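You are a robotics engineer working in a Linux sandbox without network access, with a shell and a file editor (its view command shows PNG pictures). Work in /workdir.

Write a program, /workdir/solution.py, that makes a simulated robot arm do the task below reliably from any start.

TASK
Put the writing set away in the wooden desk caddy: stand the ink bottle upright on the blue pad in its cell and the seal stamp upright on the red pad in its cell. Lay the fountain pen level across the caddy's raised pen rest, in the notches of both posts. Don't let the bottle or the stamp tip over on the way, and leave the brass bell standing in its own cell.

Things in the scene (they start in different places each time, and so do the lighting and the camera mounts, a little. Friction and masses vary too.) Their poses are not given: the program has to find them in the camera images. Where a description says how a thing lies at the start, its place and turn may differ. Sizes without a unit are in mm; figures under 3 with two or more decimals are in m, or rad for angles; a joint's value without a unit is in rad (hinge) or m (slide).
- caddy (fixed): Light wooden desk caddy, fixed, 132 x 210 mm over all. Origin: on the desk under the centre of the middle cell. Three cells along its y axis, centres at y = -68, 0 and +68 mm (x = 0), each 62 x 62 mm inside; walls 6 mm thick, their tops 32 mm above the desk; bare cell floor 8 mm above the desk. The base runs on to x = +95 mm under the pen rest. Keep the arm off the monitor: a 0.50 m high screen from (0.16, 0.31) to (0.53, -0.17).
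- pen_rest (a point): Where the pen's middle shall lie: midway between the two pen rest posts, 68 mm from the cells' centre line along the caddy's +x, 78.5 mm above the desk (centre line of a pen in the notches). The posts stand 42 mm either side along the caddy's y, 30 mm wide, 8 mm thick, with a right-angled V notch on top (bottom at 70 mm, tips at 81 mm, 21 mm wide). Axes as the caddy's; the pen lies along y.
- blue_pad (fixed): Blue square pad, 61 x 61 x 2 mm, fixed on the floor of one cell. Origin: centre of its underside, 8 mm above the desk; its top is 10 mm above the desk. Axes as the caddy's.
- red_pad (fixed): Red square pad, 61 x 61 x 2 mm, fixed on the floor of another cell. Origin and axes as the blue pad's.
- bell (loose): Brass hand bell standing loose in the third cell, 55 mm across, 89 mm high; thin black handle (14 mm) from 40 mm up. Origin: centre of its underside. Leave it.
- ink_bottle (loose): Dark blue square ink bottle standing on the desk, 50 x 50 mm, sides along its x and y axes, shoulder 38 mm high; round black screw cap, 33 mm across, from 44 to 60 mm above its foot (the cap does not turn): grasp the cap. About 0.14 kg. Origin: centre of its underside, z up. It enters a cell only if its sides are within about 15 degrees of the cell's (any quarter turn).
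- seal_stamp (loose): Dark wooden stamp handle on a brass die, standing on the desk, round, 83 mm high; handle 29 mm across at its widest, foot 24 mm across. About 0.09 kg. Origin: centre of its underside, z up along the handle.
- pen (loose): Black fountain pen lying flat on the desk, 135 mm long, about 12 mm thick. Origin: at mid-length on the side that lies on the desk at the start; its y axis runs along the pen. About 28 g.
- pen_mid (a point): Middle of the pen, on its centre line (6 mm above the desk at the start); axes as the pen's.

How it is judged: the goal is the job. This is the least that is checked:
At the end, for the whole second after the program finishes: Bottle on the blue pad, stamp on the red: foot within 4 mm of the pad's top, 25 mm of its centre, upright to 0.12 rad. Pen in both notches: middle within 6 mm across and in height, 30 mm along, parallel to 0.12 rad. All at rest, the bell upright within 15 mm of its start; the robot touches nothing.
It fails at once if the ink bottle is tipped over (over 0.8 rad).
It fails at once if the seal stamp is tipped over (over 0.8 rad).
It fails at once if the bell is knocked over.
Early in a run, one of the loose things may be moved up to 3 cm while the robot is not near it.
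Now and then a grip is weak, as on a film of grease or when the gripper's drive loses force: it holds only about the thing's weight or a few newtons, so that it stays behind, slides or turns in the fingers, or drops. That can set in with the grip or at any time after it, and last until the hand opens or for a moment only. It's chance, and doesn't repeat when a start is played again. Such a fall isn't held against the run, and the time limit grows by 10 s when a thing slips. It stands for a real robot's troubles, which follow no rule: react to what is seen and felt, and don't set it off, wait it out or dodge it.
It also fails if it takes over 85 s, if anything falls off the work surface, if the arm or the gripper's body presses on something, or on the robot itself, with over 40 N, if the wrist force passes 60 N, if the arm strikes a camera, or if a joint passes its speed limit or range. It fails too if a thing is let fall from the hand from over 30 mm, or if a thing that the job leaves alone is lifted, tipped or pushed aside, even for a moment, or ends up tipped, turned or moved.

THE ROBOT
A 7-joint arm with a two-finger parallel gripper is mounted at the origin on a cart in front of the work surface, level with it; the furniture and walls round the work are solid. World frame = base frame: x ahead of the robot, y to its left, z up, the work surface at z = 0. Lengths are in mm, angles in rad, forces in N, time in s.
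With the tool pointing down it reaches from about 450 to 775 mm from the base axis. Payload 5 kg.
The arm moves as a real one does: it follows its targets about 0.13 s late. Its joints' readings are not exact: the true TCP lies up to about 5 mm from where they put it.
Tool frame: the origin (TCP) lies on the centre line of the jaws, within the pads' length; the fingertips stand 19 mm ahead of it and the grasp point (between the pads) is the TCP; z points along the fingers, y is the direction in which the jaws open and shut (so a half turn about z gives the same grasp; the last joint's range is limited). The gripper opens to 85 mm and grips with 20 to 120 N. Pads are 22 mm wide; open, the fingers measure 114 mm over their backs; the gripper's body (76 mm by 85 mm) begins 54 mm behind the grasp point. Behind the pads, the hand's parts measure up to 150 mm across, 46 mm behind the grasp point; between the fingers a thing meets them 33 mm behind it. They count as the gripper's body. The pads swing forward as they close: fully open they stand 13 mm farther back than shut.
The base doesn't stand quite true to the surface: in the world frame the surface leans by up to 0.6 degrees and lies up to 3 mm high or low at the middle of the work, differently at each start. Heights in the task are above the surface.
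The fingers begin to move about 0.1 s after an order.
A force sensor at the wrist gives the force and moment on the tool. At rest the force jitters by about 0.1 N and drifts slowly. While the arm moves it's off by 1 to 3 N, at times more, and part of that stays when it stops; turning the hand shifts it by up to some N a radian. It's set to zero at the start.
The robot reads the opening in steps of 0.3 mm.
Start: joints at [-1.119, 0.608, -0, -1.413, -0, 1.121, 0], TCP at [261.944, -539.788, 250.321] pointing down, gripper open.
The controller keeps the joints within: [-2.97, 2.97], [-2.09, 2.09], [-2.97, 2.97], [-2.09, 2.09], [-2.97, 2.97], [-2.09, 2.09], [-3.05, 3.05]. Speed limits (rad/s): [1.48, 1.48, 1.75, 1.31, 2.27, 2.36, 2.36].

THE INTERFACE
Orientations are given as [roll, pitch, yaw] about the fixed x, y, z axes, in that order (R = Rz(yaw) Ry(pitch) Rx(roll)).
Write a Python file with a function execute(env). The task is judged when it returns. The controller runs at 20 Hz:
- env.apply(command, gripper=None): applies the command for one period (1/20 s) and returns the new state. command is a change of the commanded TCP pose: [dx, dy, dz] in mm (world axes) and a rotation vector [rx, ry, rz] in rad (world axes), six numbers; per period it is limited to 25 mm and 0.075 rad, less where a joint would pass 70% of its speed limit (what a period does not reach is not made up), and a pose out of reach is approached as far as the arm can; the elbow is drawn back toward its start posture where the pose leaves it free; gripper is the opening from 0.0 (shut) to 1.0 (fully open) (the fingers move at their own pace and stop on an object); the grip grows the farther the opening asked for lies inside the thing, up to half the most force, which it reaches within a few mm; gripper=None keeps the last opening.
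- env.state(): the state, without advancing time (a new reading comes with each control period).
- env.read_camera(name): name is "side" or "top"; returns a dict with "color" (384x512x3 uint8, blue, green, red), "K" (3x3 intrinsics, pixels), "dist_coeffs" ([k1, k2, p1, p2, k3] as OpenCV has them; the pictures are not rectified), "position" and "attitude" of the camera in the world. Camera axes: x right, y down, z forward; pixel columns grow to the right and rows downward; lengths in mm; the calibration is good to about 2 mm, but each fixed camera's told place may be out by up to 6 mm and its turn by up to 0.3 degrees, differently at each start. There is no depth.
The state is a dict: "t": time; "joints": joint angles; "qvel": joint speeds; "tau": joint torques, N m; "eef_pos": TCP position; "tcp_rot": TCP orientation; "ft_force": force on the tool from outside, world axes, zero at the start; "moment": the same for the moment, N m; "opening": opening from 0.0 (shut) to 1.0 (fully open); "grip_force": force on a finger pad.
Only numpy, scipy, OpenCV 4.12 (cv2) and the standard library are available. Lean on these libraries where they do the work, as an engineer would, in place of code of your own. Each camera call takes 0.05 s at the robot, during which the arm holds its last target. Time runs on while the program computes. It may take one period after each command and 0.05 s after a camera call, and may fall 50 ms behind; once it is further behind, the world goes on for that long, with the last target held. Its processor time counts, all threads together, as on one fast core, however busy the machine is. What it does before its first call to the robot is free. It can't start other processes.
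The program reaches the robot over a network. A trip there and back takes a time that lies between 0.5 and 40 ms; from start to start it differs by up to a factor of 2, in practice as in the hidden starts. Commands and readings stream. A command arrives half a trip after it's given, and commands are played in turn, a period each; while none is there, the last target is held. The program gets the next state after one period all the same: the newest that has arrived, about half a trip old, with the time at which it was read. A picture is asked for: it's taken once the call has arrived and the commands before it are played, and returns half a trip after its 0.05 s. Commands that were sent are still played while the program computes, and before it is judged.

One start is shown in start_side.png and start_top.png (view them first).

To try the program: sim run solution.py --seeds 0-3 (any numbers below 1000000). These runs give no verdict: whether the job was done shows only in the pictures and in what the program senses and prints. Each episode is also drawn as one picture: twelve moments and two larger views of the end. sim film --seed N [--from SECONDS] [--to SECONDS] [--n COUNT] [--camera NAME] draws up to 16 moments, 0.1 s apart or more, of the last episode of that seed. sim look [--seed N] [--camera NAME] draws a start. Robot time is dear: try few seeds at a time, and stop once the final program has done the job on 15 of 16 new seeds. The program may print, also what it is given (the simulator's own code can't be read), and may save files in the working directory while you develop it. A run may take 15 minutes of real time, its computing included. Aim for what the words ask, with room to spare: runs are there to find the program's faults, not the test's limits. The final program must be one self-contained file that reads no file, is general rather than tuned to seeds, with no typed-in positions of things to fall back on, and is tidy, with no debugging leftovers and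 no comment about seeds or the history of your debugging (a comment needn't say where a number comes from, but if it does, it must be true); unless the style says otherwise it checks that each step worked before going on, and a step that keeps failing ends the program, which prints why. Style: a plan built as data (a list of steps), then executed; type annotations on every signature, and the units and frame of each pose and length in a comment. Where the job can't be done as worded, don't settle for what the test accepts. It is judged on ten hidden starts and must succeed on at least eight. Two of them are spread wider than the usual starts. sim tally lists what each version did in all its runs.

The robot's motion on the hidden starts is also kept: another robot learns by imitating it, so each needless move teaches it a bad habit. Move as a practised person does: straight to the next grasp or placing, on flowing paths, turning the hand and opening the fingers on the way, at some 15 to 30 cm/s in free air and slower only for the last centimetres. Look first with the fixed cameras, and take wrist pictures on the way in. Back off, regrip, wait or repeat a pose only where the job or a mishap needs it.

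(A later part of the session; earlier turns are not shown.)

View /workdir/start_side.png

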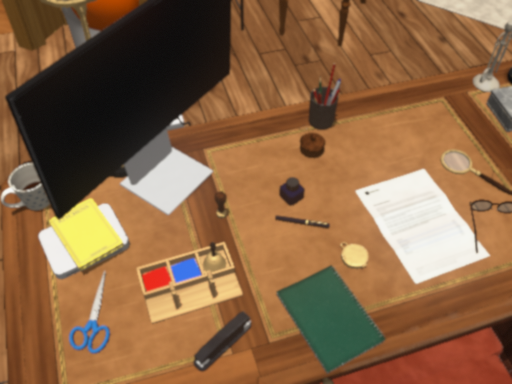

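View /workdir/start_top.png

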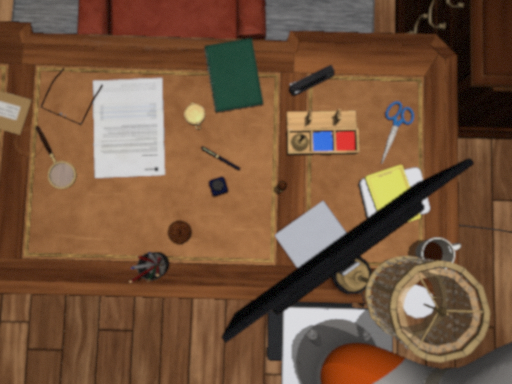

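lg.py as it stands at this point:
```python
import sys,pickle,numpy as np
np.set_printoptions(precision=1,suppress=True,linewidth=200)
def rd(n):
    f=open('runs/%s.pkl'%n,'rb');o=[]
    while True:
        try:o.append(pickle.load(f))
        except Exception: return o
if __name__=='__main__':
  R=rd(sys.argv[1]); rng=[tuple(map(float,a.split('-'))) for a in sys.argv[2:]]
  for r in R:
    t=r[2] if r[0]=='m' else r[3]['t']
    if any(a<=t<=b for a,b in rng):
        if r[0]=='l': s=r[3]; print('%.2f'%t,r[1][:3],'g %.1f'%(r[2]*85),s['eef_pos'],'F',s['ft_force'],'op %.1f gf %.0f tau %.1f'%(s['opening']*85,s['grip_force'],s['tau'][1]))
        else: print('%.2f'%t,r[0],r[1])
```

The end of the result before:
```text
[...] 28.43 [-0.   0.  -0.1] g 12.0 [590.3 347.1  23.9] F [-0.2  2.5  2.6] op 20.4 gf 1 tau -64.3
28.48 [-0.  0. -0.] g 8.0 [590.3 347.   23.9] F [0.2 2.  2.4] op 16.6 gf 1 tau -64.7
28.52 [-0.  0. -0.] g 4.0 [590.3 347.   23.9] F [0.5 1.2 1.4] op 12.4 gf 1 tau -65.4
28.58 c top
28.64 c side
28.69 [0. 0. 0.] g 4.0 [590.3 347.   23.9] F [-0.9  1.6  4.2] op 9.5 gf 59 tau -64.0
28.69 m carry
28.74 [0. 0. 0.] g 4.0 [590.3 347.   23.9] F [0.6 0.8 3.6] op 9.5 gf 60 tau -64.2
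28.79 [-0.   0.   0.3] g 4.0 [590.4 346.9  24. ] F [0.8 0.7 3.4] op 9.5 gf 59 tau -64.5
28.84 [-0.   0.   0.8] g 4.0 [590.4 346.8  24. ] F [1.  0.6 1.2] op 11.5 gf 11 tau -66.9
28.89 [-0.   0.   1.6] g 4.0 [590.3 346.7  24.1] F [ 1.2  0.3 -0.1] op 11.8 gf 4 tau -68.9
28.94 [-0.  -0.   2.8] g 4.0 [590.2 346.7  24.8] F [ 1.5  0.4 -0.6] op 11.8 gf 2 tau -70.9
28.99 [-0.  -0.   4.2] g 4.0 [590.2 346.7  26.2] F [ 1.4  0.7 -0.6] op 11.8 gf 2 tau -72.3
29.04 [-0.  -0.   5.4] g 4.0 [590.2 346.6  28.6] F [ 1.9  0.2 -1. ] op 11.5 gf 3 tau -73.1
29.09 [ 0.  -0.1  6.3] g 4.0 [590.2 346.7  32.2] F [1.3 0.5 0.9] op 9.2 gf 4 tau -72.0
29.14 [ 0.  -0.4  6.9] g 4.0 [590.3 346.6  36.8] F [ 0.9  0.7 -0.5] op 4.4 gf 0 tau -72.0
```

```bash
cd /workdir; cat > show.py <<'E'
from lg import *
import cv2
R=[r for r in rd(sys.argv[1]) if r[0]=='c']
print([(i//2,round(r[3]['t'],1)) for i,r in enumerate(R) if r[1]=='side'])
ims=[np.vstack([cv2.resize(R[2*i][2]['color'][50:250,150:390],(600,500),interpolation=cv2.INTER_CUBIC),cv2.resize(R[2*i+1][2]['color'][130:330,120:360],(600,500),interpolation=cv2.INTER_CUBIC)]) for i in map(int,sys.argv[2:])]
cv2.imwrite('pics/a.png',np.hstack(ims))
E
python3 show.py r131145 1 3 7
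```

View /workdir/pics/a.png

```text
[(0, 0.1), (1, 6.3), (2, 12.0), (3, 14.8), (4, 17.2), (5, 21.4), (6, 24.2), (7, 28.6)]
```

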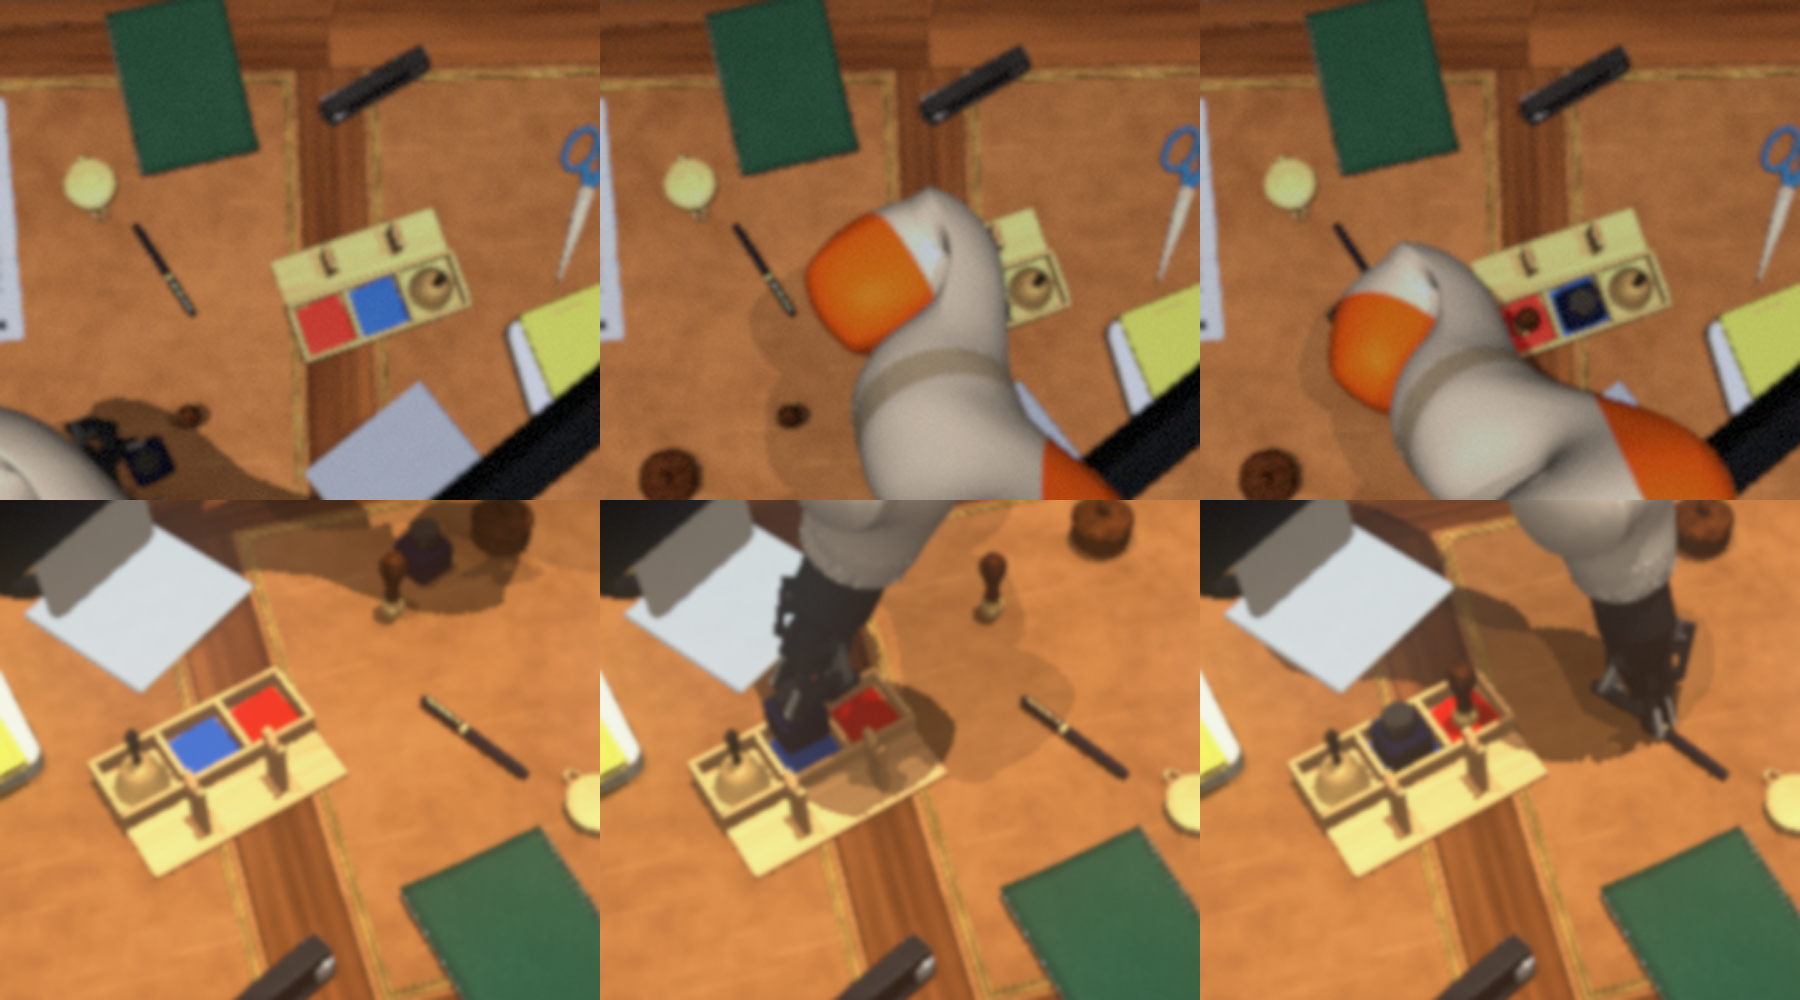

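```bash
cd /workdir && ls && wc -l src/*.py && cat src/a_head.py src/b_arm.py src/c_see.py
```

```bash
cd /workdir && cat src/d_things.py src/e_cal.py src/f_scene.py
```

```bash
cd /workdir && cat src/g_plan.py
```

```bash
cd /workdir && cat src/h_robot.py src/i_job.py; cat dev_tail.txt lg.py show.py plantest.py
```

```text
arm.py
build.sh
data
dbg.py
dev.py
dev_tail.txt
dome.npy
dome.py
e1.py
e2.py
e3.py
e4.py
e5.py
entry.py
ex
exlib.txt
exlib2.txt
feas.py
feas2.py
feas3.py
gen5.py
grab.py
lg.py
mkdome.py
mont.py
ns.py
pics
plantest.py
pre.py
ptest.py
runs
scenes.pkl
scenes.py
show.py
solution.py
src
start_side.png
start_top.png
t.py
t2.py
util.py
zoom.py
   55 src/a_head.py
  123 src/b_arm.py
  161 src/c_see.py
  154 src/d_things.py
  142 src/e_cal.py
  108 src/f_scene.py
  350 src/g_plan.py
  155 src/h_robot.py
  181 src/i_job.py
 1429 total
"""Put the ink bottle, the seal stamp and the fountain pen away in the desk caddy.

Units: mm, rad, s, N.  Poses are in the world (= robot base) frame unless a comment says otherwise.

The arm has to reach over the monitor, and with the hand upright it would lie on the monitor's top
edge at most places on the desk.  So each transfer is planned with a leaning hand, against a model
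of the arm and of its controller.  The things are found by fitting their outlines in both cameras,
and the cameras are tied to the arm by watching the orange dome on its wrist.
"""
from __future__ import annotations

from dataclasses import dataclass, field, replace
from typing import Any, Callable, Iterator

import cv2
import numpy as np
from scipy.ndimage import gaussian_filter1d
from scipy.spatial.transform import Rotation

Array = np.ndarray
cv2.setNumThreads(1)
UP = np.array([0.0, 0.0, 1.0])


class StepFailed(Exception):
    """A step did not work; the message says why."""


def turn(axis: str, angle: Array | float) -> Array:
    """Rotation matrices (..., 3, 3) by `angle` [rad] about the x, y or z axis."""
    i = "xyz".index(axis)
    j, k = (i + 1) % 3, (i + 2) % 3
    rot = np.zeros(np.shape(angle) + (3, 3))
    rot[..., i, i] = 1.0
    rot[..., j, j] = rot[..., k, k] = np.cos(angle)
    rot[..., k, j] = np.sin(angle)
    rot[..., j, k] = -rot[..., k, j]
    return rot


def wrap(angle: Array | float, period: float = 2 * np.pi) -> Array:
    """`angle` [rad] brought within half a `period` of zero."""
    return (angle + period / 2) % period - period / 2


def norm(vectors: Array) -> Array:
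    """Lengths along the last axis."""
    return np.sqrt(np.einsum("...i,...i->...", vectors, vectors))


def turned(rots: Array, vectors: Array) -> Array:
    """`vectors` (..., 3), each turned by its rotation (..., 3, 3)."""
    return np.einsum("...ij,...j->...i", rots, vectors)


# ------------------------------------------------------------------------------------------------
# The arm and its surroundings
# ------------------------------------------------------------------------------------------------
PERIOD = 0.05  # s
LINKS = (157.5, 202.5, 204.5, 215.5, 184.5, 215.5, 81.0)  # mm from joint to joint
FLANGE_TO_TCP = 199.4  # mm


def link_frames(joints: Array) -> tuple[Array, Array]:
    """Origins (..., 7, 3) [mm] and rotations (..., 7, 3, 3) of the links for joints (..., 7)."""
    swings = turn("y", joints * [0, 1, 0, -1, 0, 1, 0])
    rots = turn("z", joints * [1, 0, 1, 0, 1, 0, 1]) @ swings
    for i in range(1, 7):
        rots[..., i, :, :] = rots[..., i - 1, :, :] @ rots[..., i, :, :]
    steps = np.zeros(joints.shape + (3,))
    steps[..., 0, 2] = LINKS[0]
    steps[..., 1:, :] = rots[..., :-1, :, 2] * np.array(LINKS[1:])[:, None]
    return np.cumsum(steps, axis=-2), rots


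def joint_axes(rots: Array) -> Array:
    """Unit axes (..., 7, 3) of the joints, from the links' rotations."""
    axes = rots[..., 2].copy()
    axes[..., 1::2, :] = rots[..., 1::2, :, 1] * np.array([1, -1, 1])[:, None]
    return axes


# Balls that fill the arm: link, sideways and lengthwise place in the link's frame, radius [mm].
ARM_BALLS = np.array([
    (1, 20, 130, 62), (2, 0, 35, 68), (2, 23, 85, 59), (2, 35, 105, 57), (2, 48, 125, 55), (2, 52, 150, 56),
    (2, 56, 175, 59), (2, 45, 215, 68), (2, 0, 215, 68), (3, -46, 10, 70), (3, -52, 60, 58), (3, -43, 90, 59),
    (3, -34, 120, 60), (3, -17, 150, 64), (3, 0, 184, 69), (4, 0, 20, 68), (4, 0, 48, 64), (4, -20, 90, 50),
    (4, -45, 150, 45), (4, -55, 215, 52), (5, 15, -15, 72), (6, 0, 10, 54), (6, 0, 70, 42), (6, 0, 120, 42)])
MONITOR = np.array([[157.6, 308.2], [521.3, -176.7]])  # mm: ends of the top edge's middle line, as measured
MONITOR_TOP, MONITOR_HALF_THICKNESS = 502.0, 7.0  # mm
# The desk lamp behind the monitor [mm]: the top of its stem, with the room it needs, and its shade.
LAMP, LAMP_STEM_RADIUS, LAMP_SHADE_RADIUS, LAMP_TOP = np.array([248.0, -44.0, 505.0]), 40.0, 80.0, 690.0
ELBOW_PULL = 0.53 * np.array([0, 0, 1, 0, 1, 0, 0])  # 1/s: the controller draws these joints back to zero
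TOOL_DOWN = np.diag([1.0, -1.0, -1.0])


def arm_balls(joints: Array) -> Array:
    """Centres (..., n, 3) [mm] of ARM_BALLS."""
    origins, rots = link_frames(joints)
    links = ARM_BALLS[:, 0]
    return origins[..., links, :] + np.einsum("...nij,nj->...ni", rots[..., links, :, :][..., 1:], ARM_BALLS[:, 1:3])


def arm_gaps(joints: Array, shift: Array) -> tuple[Array, Array]:
    """Gaps (...) [mm] from the arm to the monitor or the lamp's stem, and to the lamp's shade, with
    these `shift` [mm] from their usual places."""
    centres = arm_balls(joints) - shift
    length = norm(MONITOR[1] - MONITOR[0])
    along = (MONITOR[1] - MONITOR[0]) / length
    flat = centres[..., :2] - MONITOR.mean(axis=0)
    outside = np.stack([np.abs(flat @ along) - length / 2,
                        np.abs(flat @ [-along[1], along[0]]) - MONITOR_HALF_THICKNESS,
                        centres[..., 2] - MONITOR_TOP], axis=-1)
    solid = np.minimum(norm(np.maximum(outside, 0)), norm(centres - LAMP) - LAMP_STEM_RADIUS)
    aside, above = norm(centres[..., :2] - LAMP[:2]) - LAMP_SHADE_RADIUS, centres[..., 2] - LAMP_TOP
    shade = np.hypot(np.maximum(aside, 0), np.maximum(above, 0))
    return (solid - ARM_BALLS[:, 3]).min(axis=-1), (shade - ARM_BALLS[:, 3]).min(axis=-1)


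def follow(joints: Array, points: Array, rots: Array, seconds: Array | float) -> Array:
    """Joints (n, 7) after one controller step of `seconds` toward TCP poses (`points` [mm], `rots`)."""
    origins, links = link_frames(joints)
    tcp = origins[:, 6] + links[:, 6, :, 2] * FLANGE_TO_TCP
    axes = joint_axes(links)
    jacobian = np.concatenate([np.cross(axes, tcp[:, None] - origins) / 1000, axes], axis=2)  # (n, 7, 6), m
    miss = rots @ (links[:, 6] * [-1, -1, 1]).swapaxes(1, 2)
    twist = np.concatenate([(points - tcp) / 1000, (miss - miss.swapaxes(1, 2))[:, [2, 0, 1], [1, 2, 0]] / 2], axis=1)
    pull = -joints * ELBOW_PULL * np.reshape(seconds, (-1, 1))
    rest = twist - np.einsum("nj,nji->ni", pull, jacobian)
    change = jacobian @ np.linalg.solve(jacobian.swapaxes(1, 2) @ jacobian + 1e-5 * np.eye(6), rest[..., None])
    return joints + np.clip(pull + change[..., 0], -0.4, 0.4)


def settled_joints(points: Array, rots: Array) -> Array:
    """Joints (n, 7) that the arm settles to at TCP poses (`points` [mm], `rots`)."""
    wrist = points - rots[:, :, 2] * (FLANGE_TO_TCP + LINKS[6]) - (LINKS[0] + LINKS[1]) * UP
    upper, fore, span = LINKS[2] + LINKS[3], LINKS[4] + LINKS[5], np.minimum(norm(wrist), 810)
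    joints = np.zeros((len(points), 7))
    joints[:, 0] = np.arctan2(wrist[:, 1], wrist[:, 0])
    joints[:, 1] = np.arccos(wrist[:, 2] / span) - np.arccos((upper ** 2 + span ** 2 - fore ** 2) / (2 * upper * span))
    joints[:, 3] = -np.arccos((span ** 2 - upper ** 2 - fore ** 2) / (2 * upper * fore))
    hand = link_frames(joints)[1][:, 4].swapaxes(1, 2) @ (rots * [-1, -1, 1])
    joints[:, 4] = np.arctan2(hand[:, 1, 2], hand[:, 0, 2])
    joints[:, 5] = np.arccos(hand[:, 2, 2])
    joints[:, 6] = np.arctan2(hand[:, 2, 1], -hand[:, 2, 0])
    for seconds in (2.0, 2.0, 2.0, 0.0):
        joints = follow(joints, points, rots, seconds)
    return joints


def pad_setback(opening: Array | float) -> Array:
    """How far [mm] the pads stand behind their shut place at an `opening` [mm]."""
    return 57.3 - np.sqrt(57.5 ** 2 - (opening / 2 - 5.5) ** 2)


def hand_gap(points: Array, rots: Array, opening: float, balls: Array) -> Array:
    """Least gap (...) [mm] between the hand at TCP poses (`points` [mm], `rots`), `opening` mm open, and `balls`."""
    half, back = opening / 2, pad_setback(opening)
    boxes = np.array([  # tool frame [mm]: half width in x, range in |y|, range in z
        (11, half, half + 8, -19 - back, 19 - back),  # pads
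        (14, half, half + 16, -36 - back, -4 - back),  # outer joints of the fingers
        (20, 0, half + 33, -60, -24 - back),  # linkage
        (15, 0, 72, -100, -52),  # drive links
        (38, 0, 43, -160, -54),  # body
        (75, 0, 75, -360, -160)])  # wrist
    local = np.einsum("...mi,...ij->...mj", balls[:, :3] - points[..., None, :], rots)[..., None, :]
    x, y, z = np.abs(local[..., 0]), np.abs(local[..., 1]), local[..., 2]
    squares = (np.maximum(x - boxes[:, 0], 0) ** 2 + (y - np.clip(y, boxes[:, 1], boxes[:, 2])) ** 2
               + (z - np.clip(z, boxes[:, 3], boxes[:, 4])) ** 2)
    return (np.sqrt(squares.min(axis=-1)) - balls[:, 3]).min(axis=-1)


def hand_rot(yaw: Array | float, roll: Array | float, pitch: Array | float) -> Array:
    """Tool rotations (..., 3, 3) for a yaw about z, a roll about the level axis across the jaws and a
    pitch about the jaws' axis [rad]; all zero points straight down with the jaws along y."""
    return turn("z", yaw) @ turn("x", roll) @ turn("y", pitch) @ TOOL_DOWN


# ------------------------------------------------------------------------------------------------
# Seeing
# ------------------------------------------------------------------------------------------------
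@dataclass
class View:
    """One undistorted picture, with the camera's told pose."""
    camera: str
    image: Array  # float, blue-green-red
    intrinsics: Array  # 3x3, pixels
    centre: Array  # mm, world
    rot: Array  # camera axes in the world

    @classmethod
    def of(cls, camera: str, shot: dict[str, Any]) -> View:
        """The view for what `env.read_camera` returned."""
        image = cv2.undistort(shot["color"], shot["K"], shot["dist_coeffs"]).astype(np.float32)
        rot = Rotation.from_euler("xyz", shot["attitude"]).as_matrix()
        return cls(camera, image, np.asarray(shot["K"]), np.asarray(shot["position"]), rot)

    def project(self, points: Array) -> Array:
        """Pixels (..., 2) of world points (..., 3) [mm]."""
        rays = (points - self.centre) @ (self.rot @ self.intrinsics.T)
        return rays[..., :2] / rays[..., 2:]

    def colours(self, pixels: Array) -> Array:
        """Colours (n, m, 3) at pixels (n, m, 2)."""
        return cv2.remap(self.image, pixels.astype(np.float32), None, cv2.INTER_LINEAR,
                         borderMode=cv2.BORDER_REPLICATE)

    def shows(self, points: Array, balls: Array) -> Array:
        """Which world points (n, 3) are in the picture and not behind `balls` (m, 4: centre, radius)."""
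        pixels = self.project(points)
        inside = ((pixels > 4) & (pixels < np.array(self.image.shape[1::-1]) - 5)).all(axis=1)
        rays = self.centre - points
        offsets = balls[None, :, :3] - points[:, None]
        along = np.einsum("nmi,ni->nm", offsets, rays / norm(rays)[:, None])
        return inside & ~((along > 0) & (norm(offsets) ** 2 - along ** 2 < balls[:, 3] ** 2)).any(axis=1)


@dataclass
class Part:
    """A convex piece of a thing."""
    corners: Array  # (n, 3) mm, in the thing's frame
    tint: tuple[float, float, float] | None  # blue-green-red weights that make it stand out; None: it only hides
    longest_edge: float = np.inf  # pixels; longer stretches of its outline are not trusted


@dataclass
class Sighting:
    """Where one camera sees a thing, if the thing is at the height assumed."""
    camera: str
    centre: Array  # the camera's told place, mm, world
    point: Array  # the thing's origin, mm, world
    yaw: float  # rad about z, from the rotation assumed
    weight: Array  # 3x3 inverse covariance of x, y [mm] and yaw [rad]
    support: float  # share of the visible outline that has an edge in the picture
    visible: float  # share of the outline that is not hidden
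    bluer: float  # how much bluer it is inside than round about (log ratio); a shadow is not


def rings(levels: list[tuple[float, float]], count: int = 20) -> Array:
    """Points (n, 3) [mm] on circles round the z axis, given as (height, radius)."""
    angles = np.linspace(0, 2 * np.pi, count, endpoint=False)
    return np.array([[r * np.cos(a), r * np.sin(a), z] for z, r in levels for a in angles])


def block(half: float, rounding: float, heights: tuple[float, ...]) -> Array:
    """Corners (n, 3) [mm] of an upright square prism with cut edges."""
    flat = [(a * sx, b * sy) for a, b in ((half, half - rounding), (half - rounding, half))
            for sx in (-1, 1) for sy in (-1, 1)]
    return np.array([[x, y, z] for x, y in flat for z in heights])


def outline(view: View, parts: list[Part], point: Array, rot: Array) -> tuple[Array, Array, Array]:
    """Samples of the outline of a thing at pose (`point` [mm], `rot`): world points (n, 3) [mm],
    outward normals in the picture (n, 2) and tints (n, 3)."""
    world = [point + part.corners @ rot.T for part in parts]
    pixels = [view.project(corners).astype(np.float32) for corners in world]
    orders = [cv2.convexHull(flat, returnPoints=False)[:, 0] for flat in pixels]
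    samples = []
    for i, part in enumerate(parts):
        if part.tint is None:
            continue
        loop = np.append(orders[i], orders[i][0])
        edges = np.diff(pixels[i][loop], axis=0)
        lengths = np.maximum(norm(edges), 1e-6)
        ends = np.cumsum(lengths)
        along = np.arange(0.1, ends[-1], max(1.3, ends[-1] / 200))
        edge = np.searchsorted(ends, along)
        back = ((ends[edge] - along) / lengths[edge])[:, None]
        points = world[i][loop[edge]] * back + world[i][loop[edge + 1]] * (1 - back)
        normals = edges[edge, ::-1] * [1, -1] / lengths[edge, None]
        keep = lengths[edge] < part.longest_edge
        beside = view.project(points) + 0.7 * normals
        for j in set(range(len(parts))) - {i}:
            hull = pixels[j][orders[j]]
            keep &= [cv2.pointPolygonTest(hull, (u, v), False) < 0 for u, v in beside.tolist()]
        samples.append((points[keep], normals[keep], np.tile(part.tint, (keep.sum(), 1))))
    return tuple(np.concatenate(column) for column in zip(*samples))


def edge_offsets(view: View, pixels: Array, normals: Array, tints: Array, reach: float) -> tuple[Array, Array]:
    """How far [pixels] along each normal, within `reach`, the tint falls most steeply, and how steeply."""
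    steps = np.arange(-reach - 1.0, reach + 1.01, 0.5)
    profile = np.einsum("nmc,nc->nm", view.colours(pixels[:, None] + steps[:, None] * normals[:, None]), tints)
    fall = -2 * gaussian_filter1d(profile, 1.0, axis=1, order=1, mode="nearest")
    peaks = (fall[:, 1:-1] >= fall[:, :-2]) & (fall[:, 1:-1] > fall[:, 2:])
    best = 1 + np.argmax(fall[:, 1:-1] * peaks * np.exp(-0.5 * (steps[1:-1] / reach) ** 2), axis=1)
    rows = np.arange(len(best))
    before, here, after = (fall[rows, best + k] for k in (-1, 0, 1))
    shift = np.clip((after - before) / np.maximum(2 * (2 * here - before - after), 1e-6), -0.5, 0.5)
    return steps[best] + 0.5 * shift, np.maximum(here * peaks[rows, best - 1], 0.0)


def best_shift(view: View, parts: list[Part], point: Array, rot: Array, balls: Array,
               radius: float) -> tuple[float, Array]:
    """Coarse search within `radius` [mm] of `point`: the best edge score and the origin [mm] that has it."""
    points, normals, tints = outline(view, parts, point, rot)
    keep = np.flatnonzero(view.shows(points, balls))[::1 + len(points) // 40]
    if len(keep) < 4:
        return 0.0, point
    span = np.arange(-radius, radius + 0.1, 3.0)
    shifts = np.array([[x, y, 0.0] for x in span for y in span if np.hypot(x, y) <= radius + 1])
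    pixels = view.project(points[keep])[:, None] + view.project(point + shifts) - view.project(point)
    step = 1.2 * normals[keep, None]
    fall = np.einsum("nmc,nc->nm", view.colours(pixels - step) - view.colours(pixels + step), tints[keep])
    scores = np.tanh(fall / 40).mean(axis=0)
    return float(scores.max()), point + shifts[scores.argmax()]


def fit_outline(view: View, parts: list[Part], point: Array, rot: Array, balls: Array,
                may_turn: bool, reaches: tuple[float, ...] = (3.0, 2.0, 1.5, 1.5)) -> Sighting | None:
    """Slide (and turn about z) a thing from pose (`point` [mm], `rot`) until its outline lies on the
    picture's edges.  `balls` hide what is behind them.  None if too little of it shows."""
    point, yaw, swell = point.astype(float), 0.0, 0.0
    damping = np.diag([0.01, 0.01, 5.0 if may_turn else 1e9, 5.0])
    for reach in reaches:
        points, normals, tints = outline(view, parts, point, turn("z", yaw) @ rot)
        shown = view.shows(points, balls)
        if shown.sum() < 10:
            return None
        points, normals, tints = points[shown], normals[shown], tints[shown]
        pixels = view.project(points)
        offsets, falls = edge_offsets(view, pixels + swell * normals, normals, tints, reach)
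        motions = ([1.0, 0, 0], [0, 1.0, 0], np.cross(UP, points - point) * 0.01)
        slopes = np.stack([((view.project(points + m) - pixels) * normals).sum(axis=1) for m in motions]
                          + [np.ones(len(points))], axis=1) * [1, 1, 100, 1]
        trust, step = np.clip((falls - 2) / 7, 0, 1), np.zeros(4)
        for scale in (reach, reach / 2, reach / 4, reach / 4):
            weights = trust / (1 + ((offsets - slopes @ step) / scale) ** 2) ** 2
            normal = slopes.T @ (weights[:, None] * slopes) + damping
            step = np.linalg.solve(normal, slopes.T @ (weights * offsets) - damping[3] * swell)
        point[:2] += step[:2]
        yaw, swell = yaw + step[2], swell + step[3]
    support = float(np.mean(trust * (np.abs(offsets - slopes @ step) < 0.7)))
    spread = np.linalg.inv(normal)[:3, :3] * 0.5 ** 2 + np.diag([0.5, 0.5, 0.005]) ** 2
    inner, outer = np.log(view.colours(pixels + np.array([-1.7, 3.5])[:, None, None] * normals) + 5) @ [1, 0, -1]
    return Sighting(view.camera, view.centre, point, yaw, np.linalg.inv(spread), support, float(shown.mean()),
                    float(np.mean(inner - outer)))
```

```text
# ------------------------------------------------------------------------------------------------
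# The things
# ------------------------------------------------------------------------------------------------
NO_BALLS = np.zeros((0, 4))
RED, BLUE = (0.0, -1.5, 1.0), (1.0, 0.0, -0.8)  # tints
INK, BLACK, WALNUT = (0.8, 0.0, -1.0), (0.8, 0.0, -1.0), (0.0, -2.0, 0.8)
CELL_PITCH, CELL_HALF, WALL_TOP, PAD_TOP = 68.0, 31.0, 32.0, 10.0  # mm
PEN_REST = np.array([68.0, 0.0, 78.5])  # mm, caddy frame: the pen's centre line in the notches
PEN_RADIUS = 6.0  # mm


@dataclass
class Kind:
    """What a loose thing looks like.  Lengths in mm, in the thing's frame (origin under its middle)."""
    name: str
    parts: list[Part]
    balls: Array  # (n, 4) centre and radius: the room it takes
    symmetry: float  # rad about z after which it looks the same; 0 for a round thing
    seen_at: float  # height of what the top camera sees of it


BOTTLE = Kind("ink bottle",
              [Part(np.vstack([block(25, 5, (0, 33)), block(20, 5, (38,))]), INK),
               Part(rings([(44, 16.5), (58.5, 16.5)]), INK)],
              np.array([[0, 0, 50, 18.0]] + [[x, y, 25, 15] for x in (-13, 13) for y in (-13, 13)]),
              np.pi / 2, 36.0)
STAMP = Kind("seal stamp",
             [Part(rings([(48, 9), (56, 12), (63, 14), (69, 14.5), (75, 13), (80, 9), (83, 3)]), WALNUT),
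              Part(rings([(22, 7), (48, 8)]), WALNUT),
              Part(rings([(0, 12), (8, 12), (22, 8)]), None)],
             np.array([[0, 0, 68, 15.0], [0, 0, 48, 11], [0, 0, 30, 9], [0, 0, 10, 13]]), 0.0, 68.0)
PEN = Kind("pen",
           [Part(rings([(-67.5, 3), (-62, 5.5), (0, 6), (62, 5.5), (67.5, 3)], 12)[:, [0, 2, 1]]
                 + PEN_RADIUS * UP, BLACK)],
           np.array([[0, y, PEN_RADIUS, 7.0] for y in np.linspace(-62, 62, 11)]), np.pi, PEN_RADIUS)


class DeskMap:
    """A picture redrawn as a map of the reachable desk, on the plane at `height` [mm]."""
    CORNER, CELL, SIZE = np.array([250.0, -220.0]), 3.0, (200, 290)  # mm world x, y; mm; rows (x), columns (y)

    def __init__(self, view: View, height: float) -> None:
        grid = np.stack(np.indices(self.SIZE), axis=-1) * self.CELL + self.CORNER
        self.points = np.dstack([grid, np.full(self.SIZE, height)])  # mm, world
        self.image = view.colours(view.project(self.points))

    def tinted(self, tint: tuple[float, float, float]) -> Array:
        """The map as one channel, weighted by `tint`."""
        return self.image @ np.float32(tint)

    def peaks(self, scores: Array, count: int) -> list[tuple[int, int]]:
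        """The cells of the highest local maxima of `scores`."""
        rows, cols = np.nonzero(scores == cv2.dilate(scores, np.ones((13, 13), np.uint8)))
        return [(rows[i], cols[i]) for i in np.argsort(-scores[rows, cols])[:count]]


def pad_parts(view: View, point: Array, yaw: float, cells: dict[str, float]) -> list[Part]:
    """What the cell walls leave of the pads for this camera; caddy at `point` [mm], `yaw` [rad];
    `cells` holds each pad's y [mm] in the caddy frame."""
    parts = []
    for name, tint in (("red", RED), ("blue", BLUE)):
        middle = np.array([0.0, cells[name], PAD_TOP])
        ray = (view.centre - point) @ turn("z", yaw) - middle
        hidden = -ray[:2] / ray[2] * (WALL_TOP - PAD_TOP)
        low, high = np.maximum(hidden - CELL_HALF, -30.5), np.minimum(hidden + CELL_HALF, 30.5)
        parts.append(Part(middle + [[x, y, 0] for x in (low[0], high[0]) for y in (low[1], high[1])], tint))
    return parts


def caddy_balls(bell_y: float) -> Array:
    """The room taken by the bell and the posts: (n, 4) centre and radius [mm], caddy frame."""
    bell = [[0, bell_y, z, 8.0] for z in (56, 67, 78, 90)] + [[0, bell_y, 26, 21]]
    posts = [[PEN_REST[0] + x, y, z, 6.0] for x in (-11, 11) for y in (-42, 42) for z in (60, 76)]
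    return np.array(bell + posts)


def placed(balls: Array, point: Array, rot: Array) -> Array:
    """`balls` (n, 4) of a thing at pose (`point` [mm], `rot`), in the world."""
    return np.column_stack([point + balls[:, :3] @ rot.T, balls[:, 3]])


def find_caddy(views: list[View]) -> tuple[list[Sighting], dict[str, float]]:
    """Sightings of the caddy's origin, and the y [mm, caddy frame] of the red, blue and bell cells.
    The first view is the top camera's."""
    desk = DeskMap(views[0], PAD_TOP + 5)
    spots = []
    for tint in (RED, BLUE):
        solid = cv2.blur(np.clip(desk.tinted(tint), 0, 80), (19, 19))
        spots.append([(solid[cell], desk.points[cell]) for cell in desk.peaks(solid, 3) if solid[cell] > 30])
    pairs = [(a + b, red, blue) for a, red in spots[0] for b, blue in spots[1]
             if min(abs(norm(red - blue) - n * CELL_PITCH) for n in (1, 2)) < 14]
    if not pairs:
        raise StepFailed("the caddy's red and blue pads are not to be seen")
    _, red, blue = max(pairs, key=lambda pair: pair[0])
    apart = CELL_PITCH * round(norm(red - blue) / CELL_PITCH)
    wood = np.array([[x, y, 8] for x in (45, 88) for y in range(-95, 96, 10)]
                    + [[x, y, WALL_TOP] for x in range(-30, 31, 6) for y in (-102, 102)], float)
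    layouts = []
    for side in (-1, 1):
        along = side * (blue - red)
        yaw = np.arctan2(-along[0], along[1])
        for red_y in (-CELL_PITCH, 0.0, CELL_PITCH):
            blue_y = red_y + side * apart
            if abs(blue_y) <= CELL_PITCH:
                point = ((red + blue) / 2 - turn("z", yaw)[:, 1] * (red_y + blue_y) / 2) * [1, 1, 0]
                green = views[0].colours(views[0].project(point + wood @ turn("z", yaw).T)[None])[..., 1]
                layouts.append((green.mean(), point, yaw, {"red": red_y, "blue": blue_y, "bell": -red_y - blue_y}))
    _, point, yaw, cells = max(layouts, key=lambda layout: layout[0])
    sightings = []
    for view in views:
        parts, rot = pad_parts(view, point, yaw, cells), turn("z", yaw)
        _, start = best_shift(view, parts, point, rot, NO_BALLS, 18.0)
        seen = fit_outline(view, parts, start, rot, placed(caddy_balls(cells["bell"]), start, rot), True)
        if seen and seen.support > 0.4:
            sightings.append(replace(seen, yaw=yaw + seen.yaw))
            point, yaw = seen.point, yaw + seen.yaw
    if not sightings:
        raise StepFailed("the caddy's pads do not fit the pictures")
    return sightings, cells


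def look_near(view: View, kind: Kind, point: Array, yaws: list[float], balls: Array,
              radius: float) -> Sighting | None:
    """Sight a thing within `radius` [mm] of `point` [mm], turned about as one of `yaws` [rad]."""
    tries = [(*best_shift(view, kind.parts, point, turn("z", yaw), balls, radius), yaw) for yaw in yaws]
    _, start, yaw = max(tries, key=lambda entry: entry[0])
    seen = fit_outline(view, kind.parts, start, turn("z", yaw), balls, kind.symmetry > 0)
    if seen is None or (kind is not STAMP and seen.bluer < 0.06):
        return None
    return replace(seen, yaw=yaw + seen.yaw)


def candidates(view: View, kind: Kind, count: int) -> list[tuple[Array, float]]:
    """Places [mm] and yaws [rad] on the desk where a view has a blob shaped like the thing."""
    desk = DeskMap(view, kind.seen_at)
    channel = desk.tinted(kind.parts[0].tint)
    ray = view.centre - desk.points.mean(axis=(0, 1))
    yaws = np.arange(0, max(kind.symmetry, 0.1), max(kind.symmetry / 16, 0.19))
    scores = []
    for yaw in yaws:
        mask = np.zeros((57, 57), np.uint8)
        for corners in (part.corners @ turn("z", yaw).T for part in kind.parts if part.tint):
            cast = (corners - np.outer(corners[:, 2] - kind.seen_at, ray / ray[2]))[:, 1::-1] / desk.CELL + 28
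            cv2.fillConvexPoly(mask, cv2.convexHull(np.round(cast).astype(np.int32)), 1)
        rim = cv2.dilate(mask, cv2.getStructuringElement(cv2.MORPH_ELLIPSE, (9, 9))) - mask
        inner, outer = np.float32(mask / mask.sum()), np.float32(rim / rim.sum())
        around = cv2.filter2D(channel, -1, outer)
        unrest = np.sqrt(np.maximum(cv2.filter2D(channel ** 2, -1, outer) - around ** 2, 0))
        scores.append((cv2.filter2D(channel, -1, inner) - around) / (unrest + 10))
    scores = np.array(scores)
    return [(desk.points[cell] * [1, 1, 0], yaws[scores[:, cell[0], cell[1]].argmax()])
            for cell in desk.peaks(scores.max(axis=0) * (norm(desk.points) < 830), count)]


# ------------------------------------------------------------------------------------------------
# Tying the cameras, the arm and the desk together
# ------------------------------------------------------------------------------------------------
# The orange dome on link 6, fitted to pictures of it, as egg-shaped rings about an axis that leans
# DOME_LEAN [rad] in the link's frame: height, slant, sag, middle, half length, half width, taper, bulge [mm].
DOME_RINGS = [
    (-1.7, -14.0, 3.7, 4.3, 76.1, 63.0, -9.5, 5.9), (27.0, 0.0, 0.0, -2.8, 60.4, 61.2, -7.2, 5.0),
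    (44.5, 0.0, 0.0, -7.4, 53.8, 56.6, -1.6, 7.2), (59.8, 0.0, 0.0, -9.6, 43.1, 50.7, 0.2, 13.3),
    (73.5, 0.0, 0.0, -11.4, 30.8, 44.1, 1.6, 12.1), (81.1, 0.0, 0.0, -13.1, 23.4, 35.9, 2.4, -2.1),
    (88.0, 0.0, 0.0, -13.8, 9.9, 17.1, 0.7, -0.4)]
DOME_LEAN, DOME_MIDDLE = 0.71, np.array([0.0, 25.0, -40.0])
# Balls that can hide the dome: centre and radius [mm] in the frames of links 5 and 6.
DOME_HIDERS = {4: np.array([[0, 0, 20, 70], [0, 0, 50, 66], [0, -30, 90, 48], [0, -55, 130, 38],
                            [0, -66, 170, 36], [0, -66, 215, 40]]),
               5: np.array([[0, 0, 0, 58], [0, 0, 50, 50], [0, -35, 0, 52], [0, 0, -25, 54]])}
MONITOR_SEEN_TOP = 495.5  # mm: height of the monitor's outline in the pictures
WORK_MIDDLE = np.array([550.0, 230.0])  # mm: where the desk's height is reckoned


def dome_parts() -> list[Part]:
    """The dome, about DOME_MIDDLE, in the axes of link 6."""
    angles = np.linspace(0, 2 * np.pi, 32, endpoint=False)
    s, c = np.sin(angles), np.cos(angles)
    corners = np.vstack([np.column_stack([c * (width + taper * s + bulge * s * s), middle + length * s,
                                          -height - slant * s - sag * s * s])
                         for height, slant, sag, middle, length, width, taper, bulge in DOME_RINGS])
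    return [Part(corners @ turn("x", DOME_LEAN).T - DOME_MIDDLE, (-1.6, 0.0, 1.0), longest_edge=12)]


def monitor_parts(origin: Array) -> list[Part]:
    """The top of the monitor and the housing behind it, about `origin` [mm] on its top edge, in world axes."""
    along = np.append(MONITOR[1] - MONITOR[0], 0)
    front = np.cross(UP, along) / norm(along)

    def slab(shares: tuple[float, float], depths: tuple[float, float]) -> Array:
        return np.array([np.append(MONITOR[0], z) + share * along + depth * front - origin
                         for share in shares for depth in depths for z in (origin[2] - 80, origin[2])])

    return [Part(slab((0, 1), (-MONITOR_HALF_THICKNESS, MONITOR_HALF_THICKNESS)), (-0.5, -0.5, -0.5)),
            Part(slab((0.16, 0.8), (-14, 30)) - 12 * UP, None)]


class Calibration:
    """Kalman estimate of what the told numbers get wrong: the place [mm] and turn [rad] of each camera,
    the joints' zeros [rad], and the desk's height [mm] and slopes."""
    CAMERAS, JOINTS, DESK = {"top": 0, "side": 6}, slice(12, 19), slice(19, 22)

    def __init__(self) -> None:
        self.errors = np.zeros(22)
        self.spread = np.diag(np.array(2 * ([2.5] * 3 + [0.002] * 3) + [0.0015] * 7 + [1.8, 0.005, 0.005]) ** 2)

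    def update(self, rows: Array, measured: Array, noise: Array) -> bool:
        """Take in `measured` = `rows` @ errors + noise, unless it is far from what is known."""
        surprise = measured - rows @ self.errors
        inverse = np.linalg.inv(rows @ self.spread @ rows.T + noise)
        if surprise @ inverse @ surprise > 25:
            return False
        gain = self.spread @ rows.T @ inverse
        self.errors = self.errors + gain @ surprise
        self.spread = self.spread - gain @ rows @ self.spread
        return True

    def desk_rows(self, point: Array) -> Array:
        """Rows (3, 22): how a `point` [mm] fixed to the desk is shifted."""
        rows = np.zeros((3, 22))
        rows[:, self.DESK] = [[0, -point[2], 0], [0, 0, -point[2]], [1, *(point[:2] - WORK_MIDDLE)]]
        return rows

    def arm_rows(self, joints: Array, point: Array) -> Array:
        """Rows (3, 22): how a `point` [mm] on the wrist or hand is shifted."""
        origins, rots = link_frames(joints)
        rows = np.zeros((3, 22))
        rows[:, self.JOINTS][:, :6] = np.cross(joint_axes(rots), point - origins)[:6].T
        return rows

    def seen_rows(self, camera: str, centre: Array, point: Array, shift: Array) -> Array:
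        """Rows (2, 22): how a `point` [mm] with the rows `shift` seems to that camera to move in x and y."""
        first, ray, rows = self.CAMERAS[camera], point - centre, shift.copy()
        rows[:, first:first + 6] += np.hstack([np.eye(3), np.cross(np.eye(3), ray).T])
        return rows[:2] - np.outer(ray[:2] / ray[2], rows[2])

    def thing_rows(self, camera: str, centre: Array, point: Array) -> Array:
        """`seen_rows` for a thing whose origin is given by x, y and its height above the desk [mm]."""
        return self.seen_rows(camera, centre, point, self.desk_rows(point * [1, 1, 0]))

    def desk_height(self, point: Array) -> float:
        """World z [mm] of the desk under `point`."""
        return float(self.desk_rows(point)[2] @ self.errors)

    def apparent(self, view: View, point: Array) -> Array:
        """Where a thing at `point` (x, y, height above the desk [mm]) seems to be in a view."""
        return point + np.append(self.thing_rows(view.camera, view.centre, point) @ self.errors, 0)

    def locate(self, sightings: list[Sighting], symmetry: float) -> tuple[Array, float]:
        """Origin (x, y, height above the desk [mm]) and yaw [rad] that agree best with the sightings."""
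        first = sightings[0]
        poses = [[*(seen.point[:2] - self.thing_rows(seen.camera, seen.centre, seen.point) @ self.errors),
                  wrap(seen.yaw - first.yaw, symmetry or 2 * np.pi)] for seen in sightings]
        x, y, yaw = np.linalg.solve(sum(seen.weight for seen in sightings),
                                    sum(seen.weight @ pose for seen, pose in zip(sightings, poses)))
        return np.array([x, y, first.point[2]]), first.yaw + yaw

    def tie(self, sightings: list[Sighting]) -> None:
        """Both cameras saw the same thing."""
        if len(sightings) == 2:
            rows = [self.thing_rows(seen.camera, seen.centre, seen.point) for seen in sightings]
            self.update(rows[0] - rows[1], (sightings[0].point - sightings[1].point)[:2],
                        sum(np.linalg.inv(seen.weight)[:2, :2] for seen in sightings) + 0.3 * np.eye(2))

    def sight(self, view: View, parts: list[Part], point: Array, rot: Array, shift: Array, balls: Array,
              noise: float) -> None:
        """Look for something at the known pose (`point` [mm], `rot`), whose error has the rows `shift`."""
        rows = self.seen_rows(view.camera, view.centre, point, shift)
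        offset = np.append(rows @ self.errors, 0)
        balls = balls + np.append(offset, 0)
        radius = np.clip(3 * np.sqrt(np.trace(rows @ self.spread @ rows.T)), 3, 15) // 3 * 3
        _, start = best_shift(view, parts, point + offset, rot, balls, radius)
        seen = fit_outline(view, parts, start, rot, balls, False)
        if seen and seen.support > 0.45 and seen.visible > 0.15:
            self.update(rows, (seen.point - point)[:2], np.linalg.inv(seen.weight)[:2, :2] + noise ** 2 * np.eye(2))

    def sight_dome(self, view: View, joints: Array) -> None:
        """Learn from where the dome is seen while the arm stands at `joints` (as read)."""
        origins, rots = link_frames(joints)
        point = origins[5] + rots[5] @ DOME_MIDDLE
        hiders = np.vstack([placed(balls, origins[i], rots[i]) for i, balls in DOME_HIDERS.items()])
        self.sight(view, dome_parts(), point, rots[5], self.arm_rows(joints, point), hiders, 0.4)

    def sight_monitor(self, view: View) -> None:
        """Learn from where the monitor's top is seen."""
        point = np.append(0.3 * MONITOR[0] + 0.7 * MONITOR[1], MONITOR_SEEN_TOP)
        self.sight(view, monitor_parts(point), point, np.eye(3), self.desk_rows(point), NO_BALLS, 1.0)

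    def touched_desk(self, joints: Array, tip: Array) -> None:
        """The fingertip, at `tip` [mm] by the joints' readings, is on the desk."""
        self.update((self.desk_rows(tip) - self.arm_rows(joints, tip))[2:], tip[2:], np.array([[0.7 ** 2]]))

    def monitor_shift(self) -> Array:
        """How far [mm] the middle of the monitor's top edge is from its usual place."""
        return self.desk_rows(np.append(MONITOR.mean(axis=0), MONITOR_TOP)) @ self.errors


# ------------------------------------------------------------------------------------------------
# What is known of the scene
# ------------------------------------------------------------------------------------------------
KINDS = (BOTTLE, STAMP, PEN)
# Fixed clutter that stands high enough to matter (pencil cup, wooden pot): centre and radius [mm].
CLUTTER = np.array([[283, 552, 50, 50], [283, 552, 130, 55], [362, 472, 18, 42.0]])
CLEARLY_SEEN = 0.62  # least support of a sighting that is believed on its own


class Scene:
    """The caddy and the loose things.  A place is x, y and the height above the desk [mm];
    a point is in the world frame."""

    def __init__(self, views: list[View]) -> None:
        self.calibration = Calibration()
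        self.caddy, self.cells = find_caddy(views)
        self.calibration.tie(self.caddy)
        self.sightings: dict[str, list[Sighting]] = {}
        self.stowed: dict[str, tuple[Array, float]] = {}  # place and yaw of what has been put away
        for view in views:
            self.calibration.sight_monitor(view)
        for kind in KINDS:
            if not self.search(kind, views, NO_BALLS):
                raise StepFailed(f"the {kind.name} is not to be seen")
            self.calibration.tie(self.sightings[kind.name])

    def lifted(self, place: Array) -> Array:
        """The point [mm] of a place."""
        return place + self.calibration.desk_height(place) * UP

    def caddy_pose(self) -> tuple[Array, float]:
        """The caddy's place [mm] and yaw [rad]."""
        return self.calibration.locate(self.caddy, 0.0)

    def pose(self, kind: Kind) -> tuple[Array, float]:
        """A thing's place [mm] and yaw [rad]."""
        return self.stowed.get(kind.name) or self.calibration.locate(self.sightings[kind.name], kind.symmetry)

    def home(self, kind: Kind) -> tuple[Array, float]:
        """The place [mm] and yaw [rad] at which a thing is put away."""
        place, yaw = self.caddy_pose()
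        spot = PEN_REST - PEN_RADIUS * UP if kind is PEN else np.array(
            [0.0, self.cells["blue" if kind is BOTTLE else "red"], PAD_TOP])
        return place + turn("z", yaw) @ spot, yaw

    def balls(self, without: Kind | None = None, walls: bool = True) -> Array:
        """The room (n, 4) [mm] taken by everything on the desk but one thing."""
        place, yaw = self.caddy_pose()
        rim = [[x, y, WALL_TOP - 6, 6] for x in (-34, 34) for y in np.linspace(-102, 102, 10)]
        rim += [[x, y, WALL_TOP - 6, 6] for x in (-11, 11) for y in (-102, -34, 34, 102)]
        fixed = np.vstack([caddy_balls(self.cells["bell"])] + [rim] * walls)
        groups = [CLUTTER, placed(fixed, self.lifted(place), turn("z", yaw))]
        for kind in KINDS:
            if kind is not without and kind.name in self.sightings:
                place, yaw = self.pose(kind)
                groups.append(placed(kind.balls, self.lifted(place), turn("z", yaw)))
        return np.vstack(groups)

    def search(self, kind: Kind, views: list[View], hiders: Array) -> bool:
        """Look for a thing all over the desk, outside the caddy; `hiders` (n, 4) [mm] block the view."""
        caddy, caddy_yaw = self.caddy_pose()
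        found = []
        for view in views[:2 if kind is STAMP else 1]:
            for spot, yaw in candidates(view, kind, 5):
                if (np.abs((spot - caddy) @ turn("z", caddy_yaw) - [29, 0, 0])[:2] < [76, 115]).all():
                    continue
                first = look_near(view, kind, spot, [yaw], hiders, 6)
                if not first or first.support < 0.45:
                    continue
                place, _ = self.calibration.locate([first], kind.symmetry)
                seen = [first if other is view else
                        look_near(other, kind, self.calibration.apparent(other, place), [first.yaw], hiders, 6)
                        for other in views]
                seen = [one for one in seen if one and one.visible > 0.4]
                if seen:
                    found.append((sum(one.support for one in seen) / (len(seen) + 0.25), seen))
        score, seen = max(found, key=lambda entry: entry[0], default=(0.0, []))
        if score < 0.52:
            return False
        self.sightings[kind.name] = [one for one in seen if one.support > 0.5]
        self.stowed.pop(kind.name, None)
        return True

    def track(self, kind: Kind, views: list[View], hiders: Array) -> float | None:
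        """Look for a thing near its last pose: how far [mm] it has moved, or None if it is not seen."""
        place, yaw = self.pose(kind)
        hiders = np.vstack([hiders, self.balls(kind, walls=False)[len(CLUTTER):]])
        turns = {BOTTLE.name: 0.26 * np.arange(-3, 3), PEN.name: 0.13 * np.arange(-4, 5)}.get(kind.name, np.zeros(1))
        for radius, yaws, least in ((3, [yaw], CLEARLY_SEEN + 0.1), (42, yaw + turns, CLEARLY_SEEN)):
            seen = [look_near(view, kind, self.calibration.apparent(view, place), list(yaws), hiders, radius)
                    for view in views]
            seen = sorted((one for one in seen if one and one.visible > 0.5 and one.support > least),
                          key=lambda one: -one.support * one.visible)
            if seen:
                break
        else:
            return None
        best, best_yaw = self.calibration.locate(seen[:1], kind.symmetry)
        shift = (best - place) @ turn("z", yaw) * [1, 0.4 if kind is PEN else 1, 1]  # a pen's ends show poorly
        moved = norm(shift) + 15 * abs(wrap(best_yaw - yaw, kind.symmetry or 2 * np.pi))
        if moved < 4:
            return 0.0
        self.sightings[kind.name] = [one for one in seen
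                                     if norm(self.calibration.locate([one], kind.symmetry)[0] - best) < 5]
        self.stowed.pop(kind.name, None)
        return float(moved)
```

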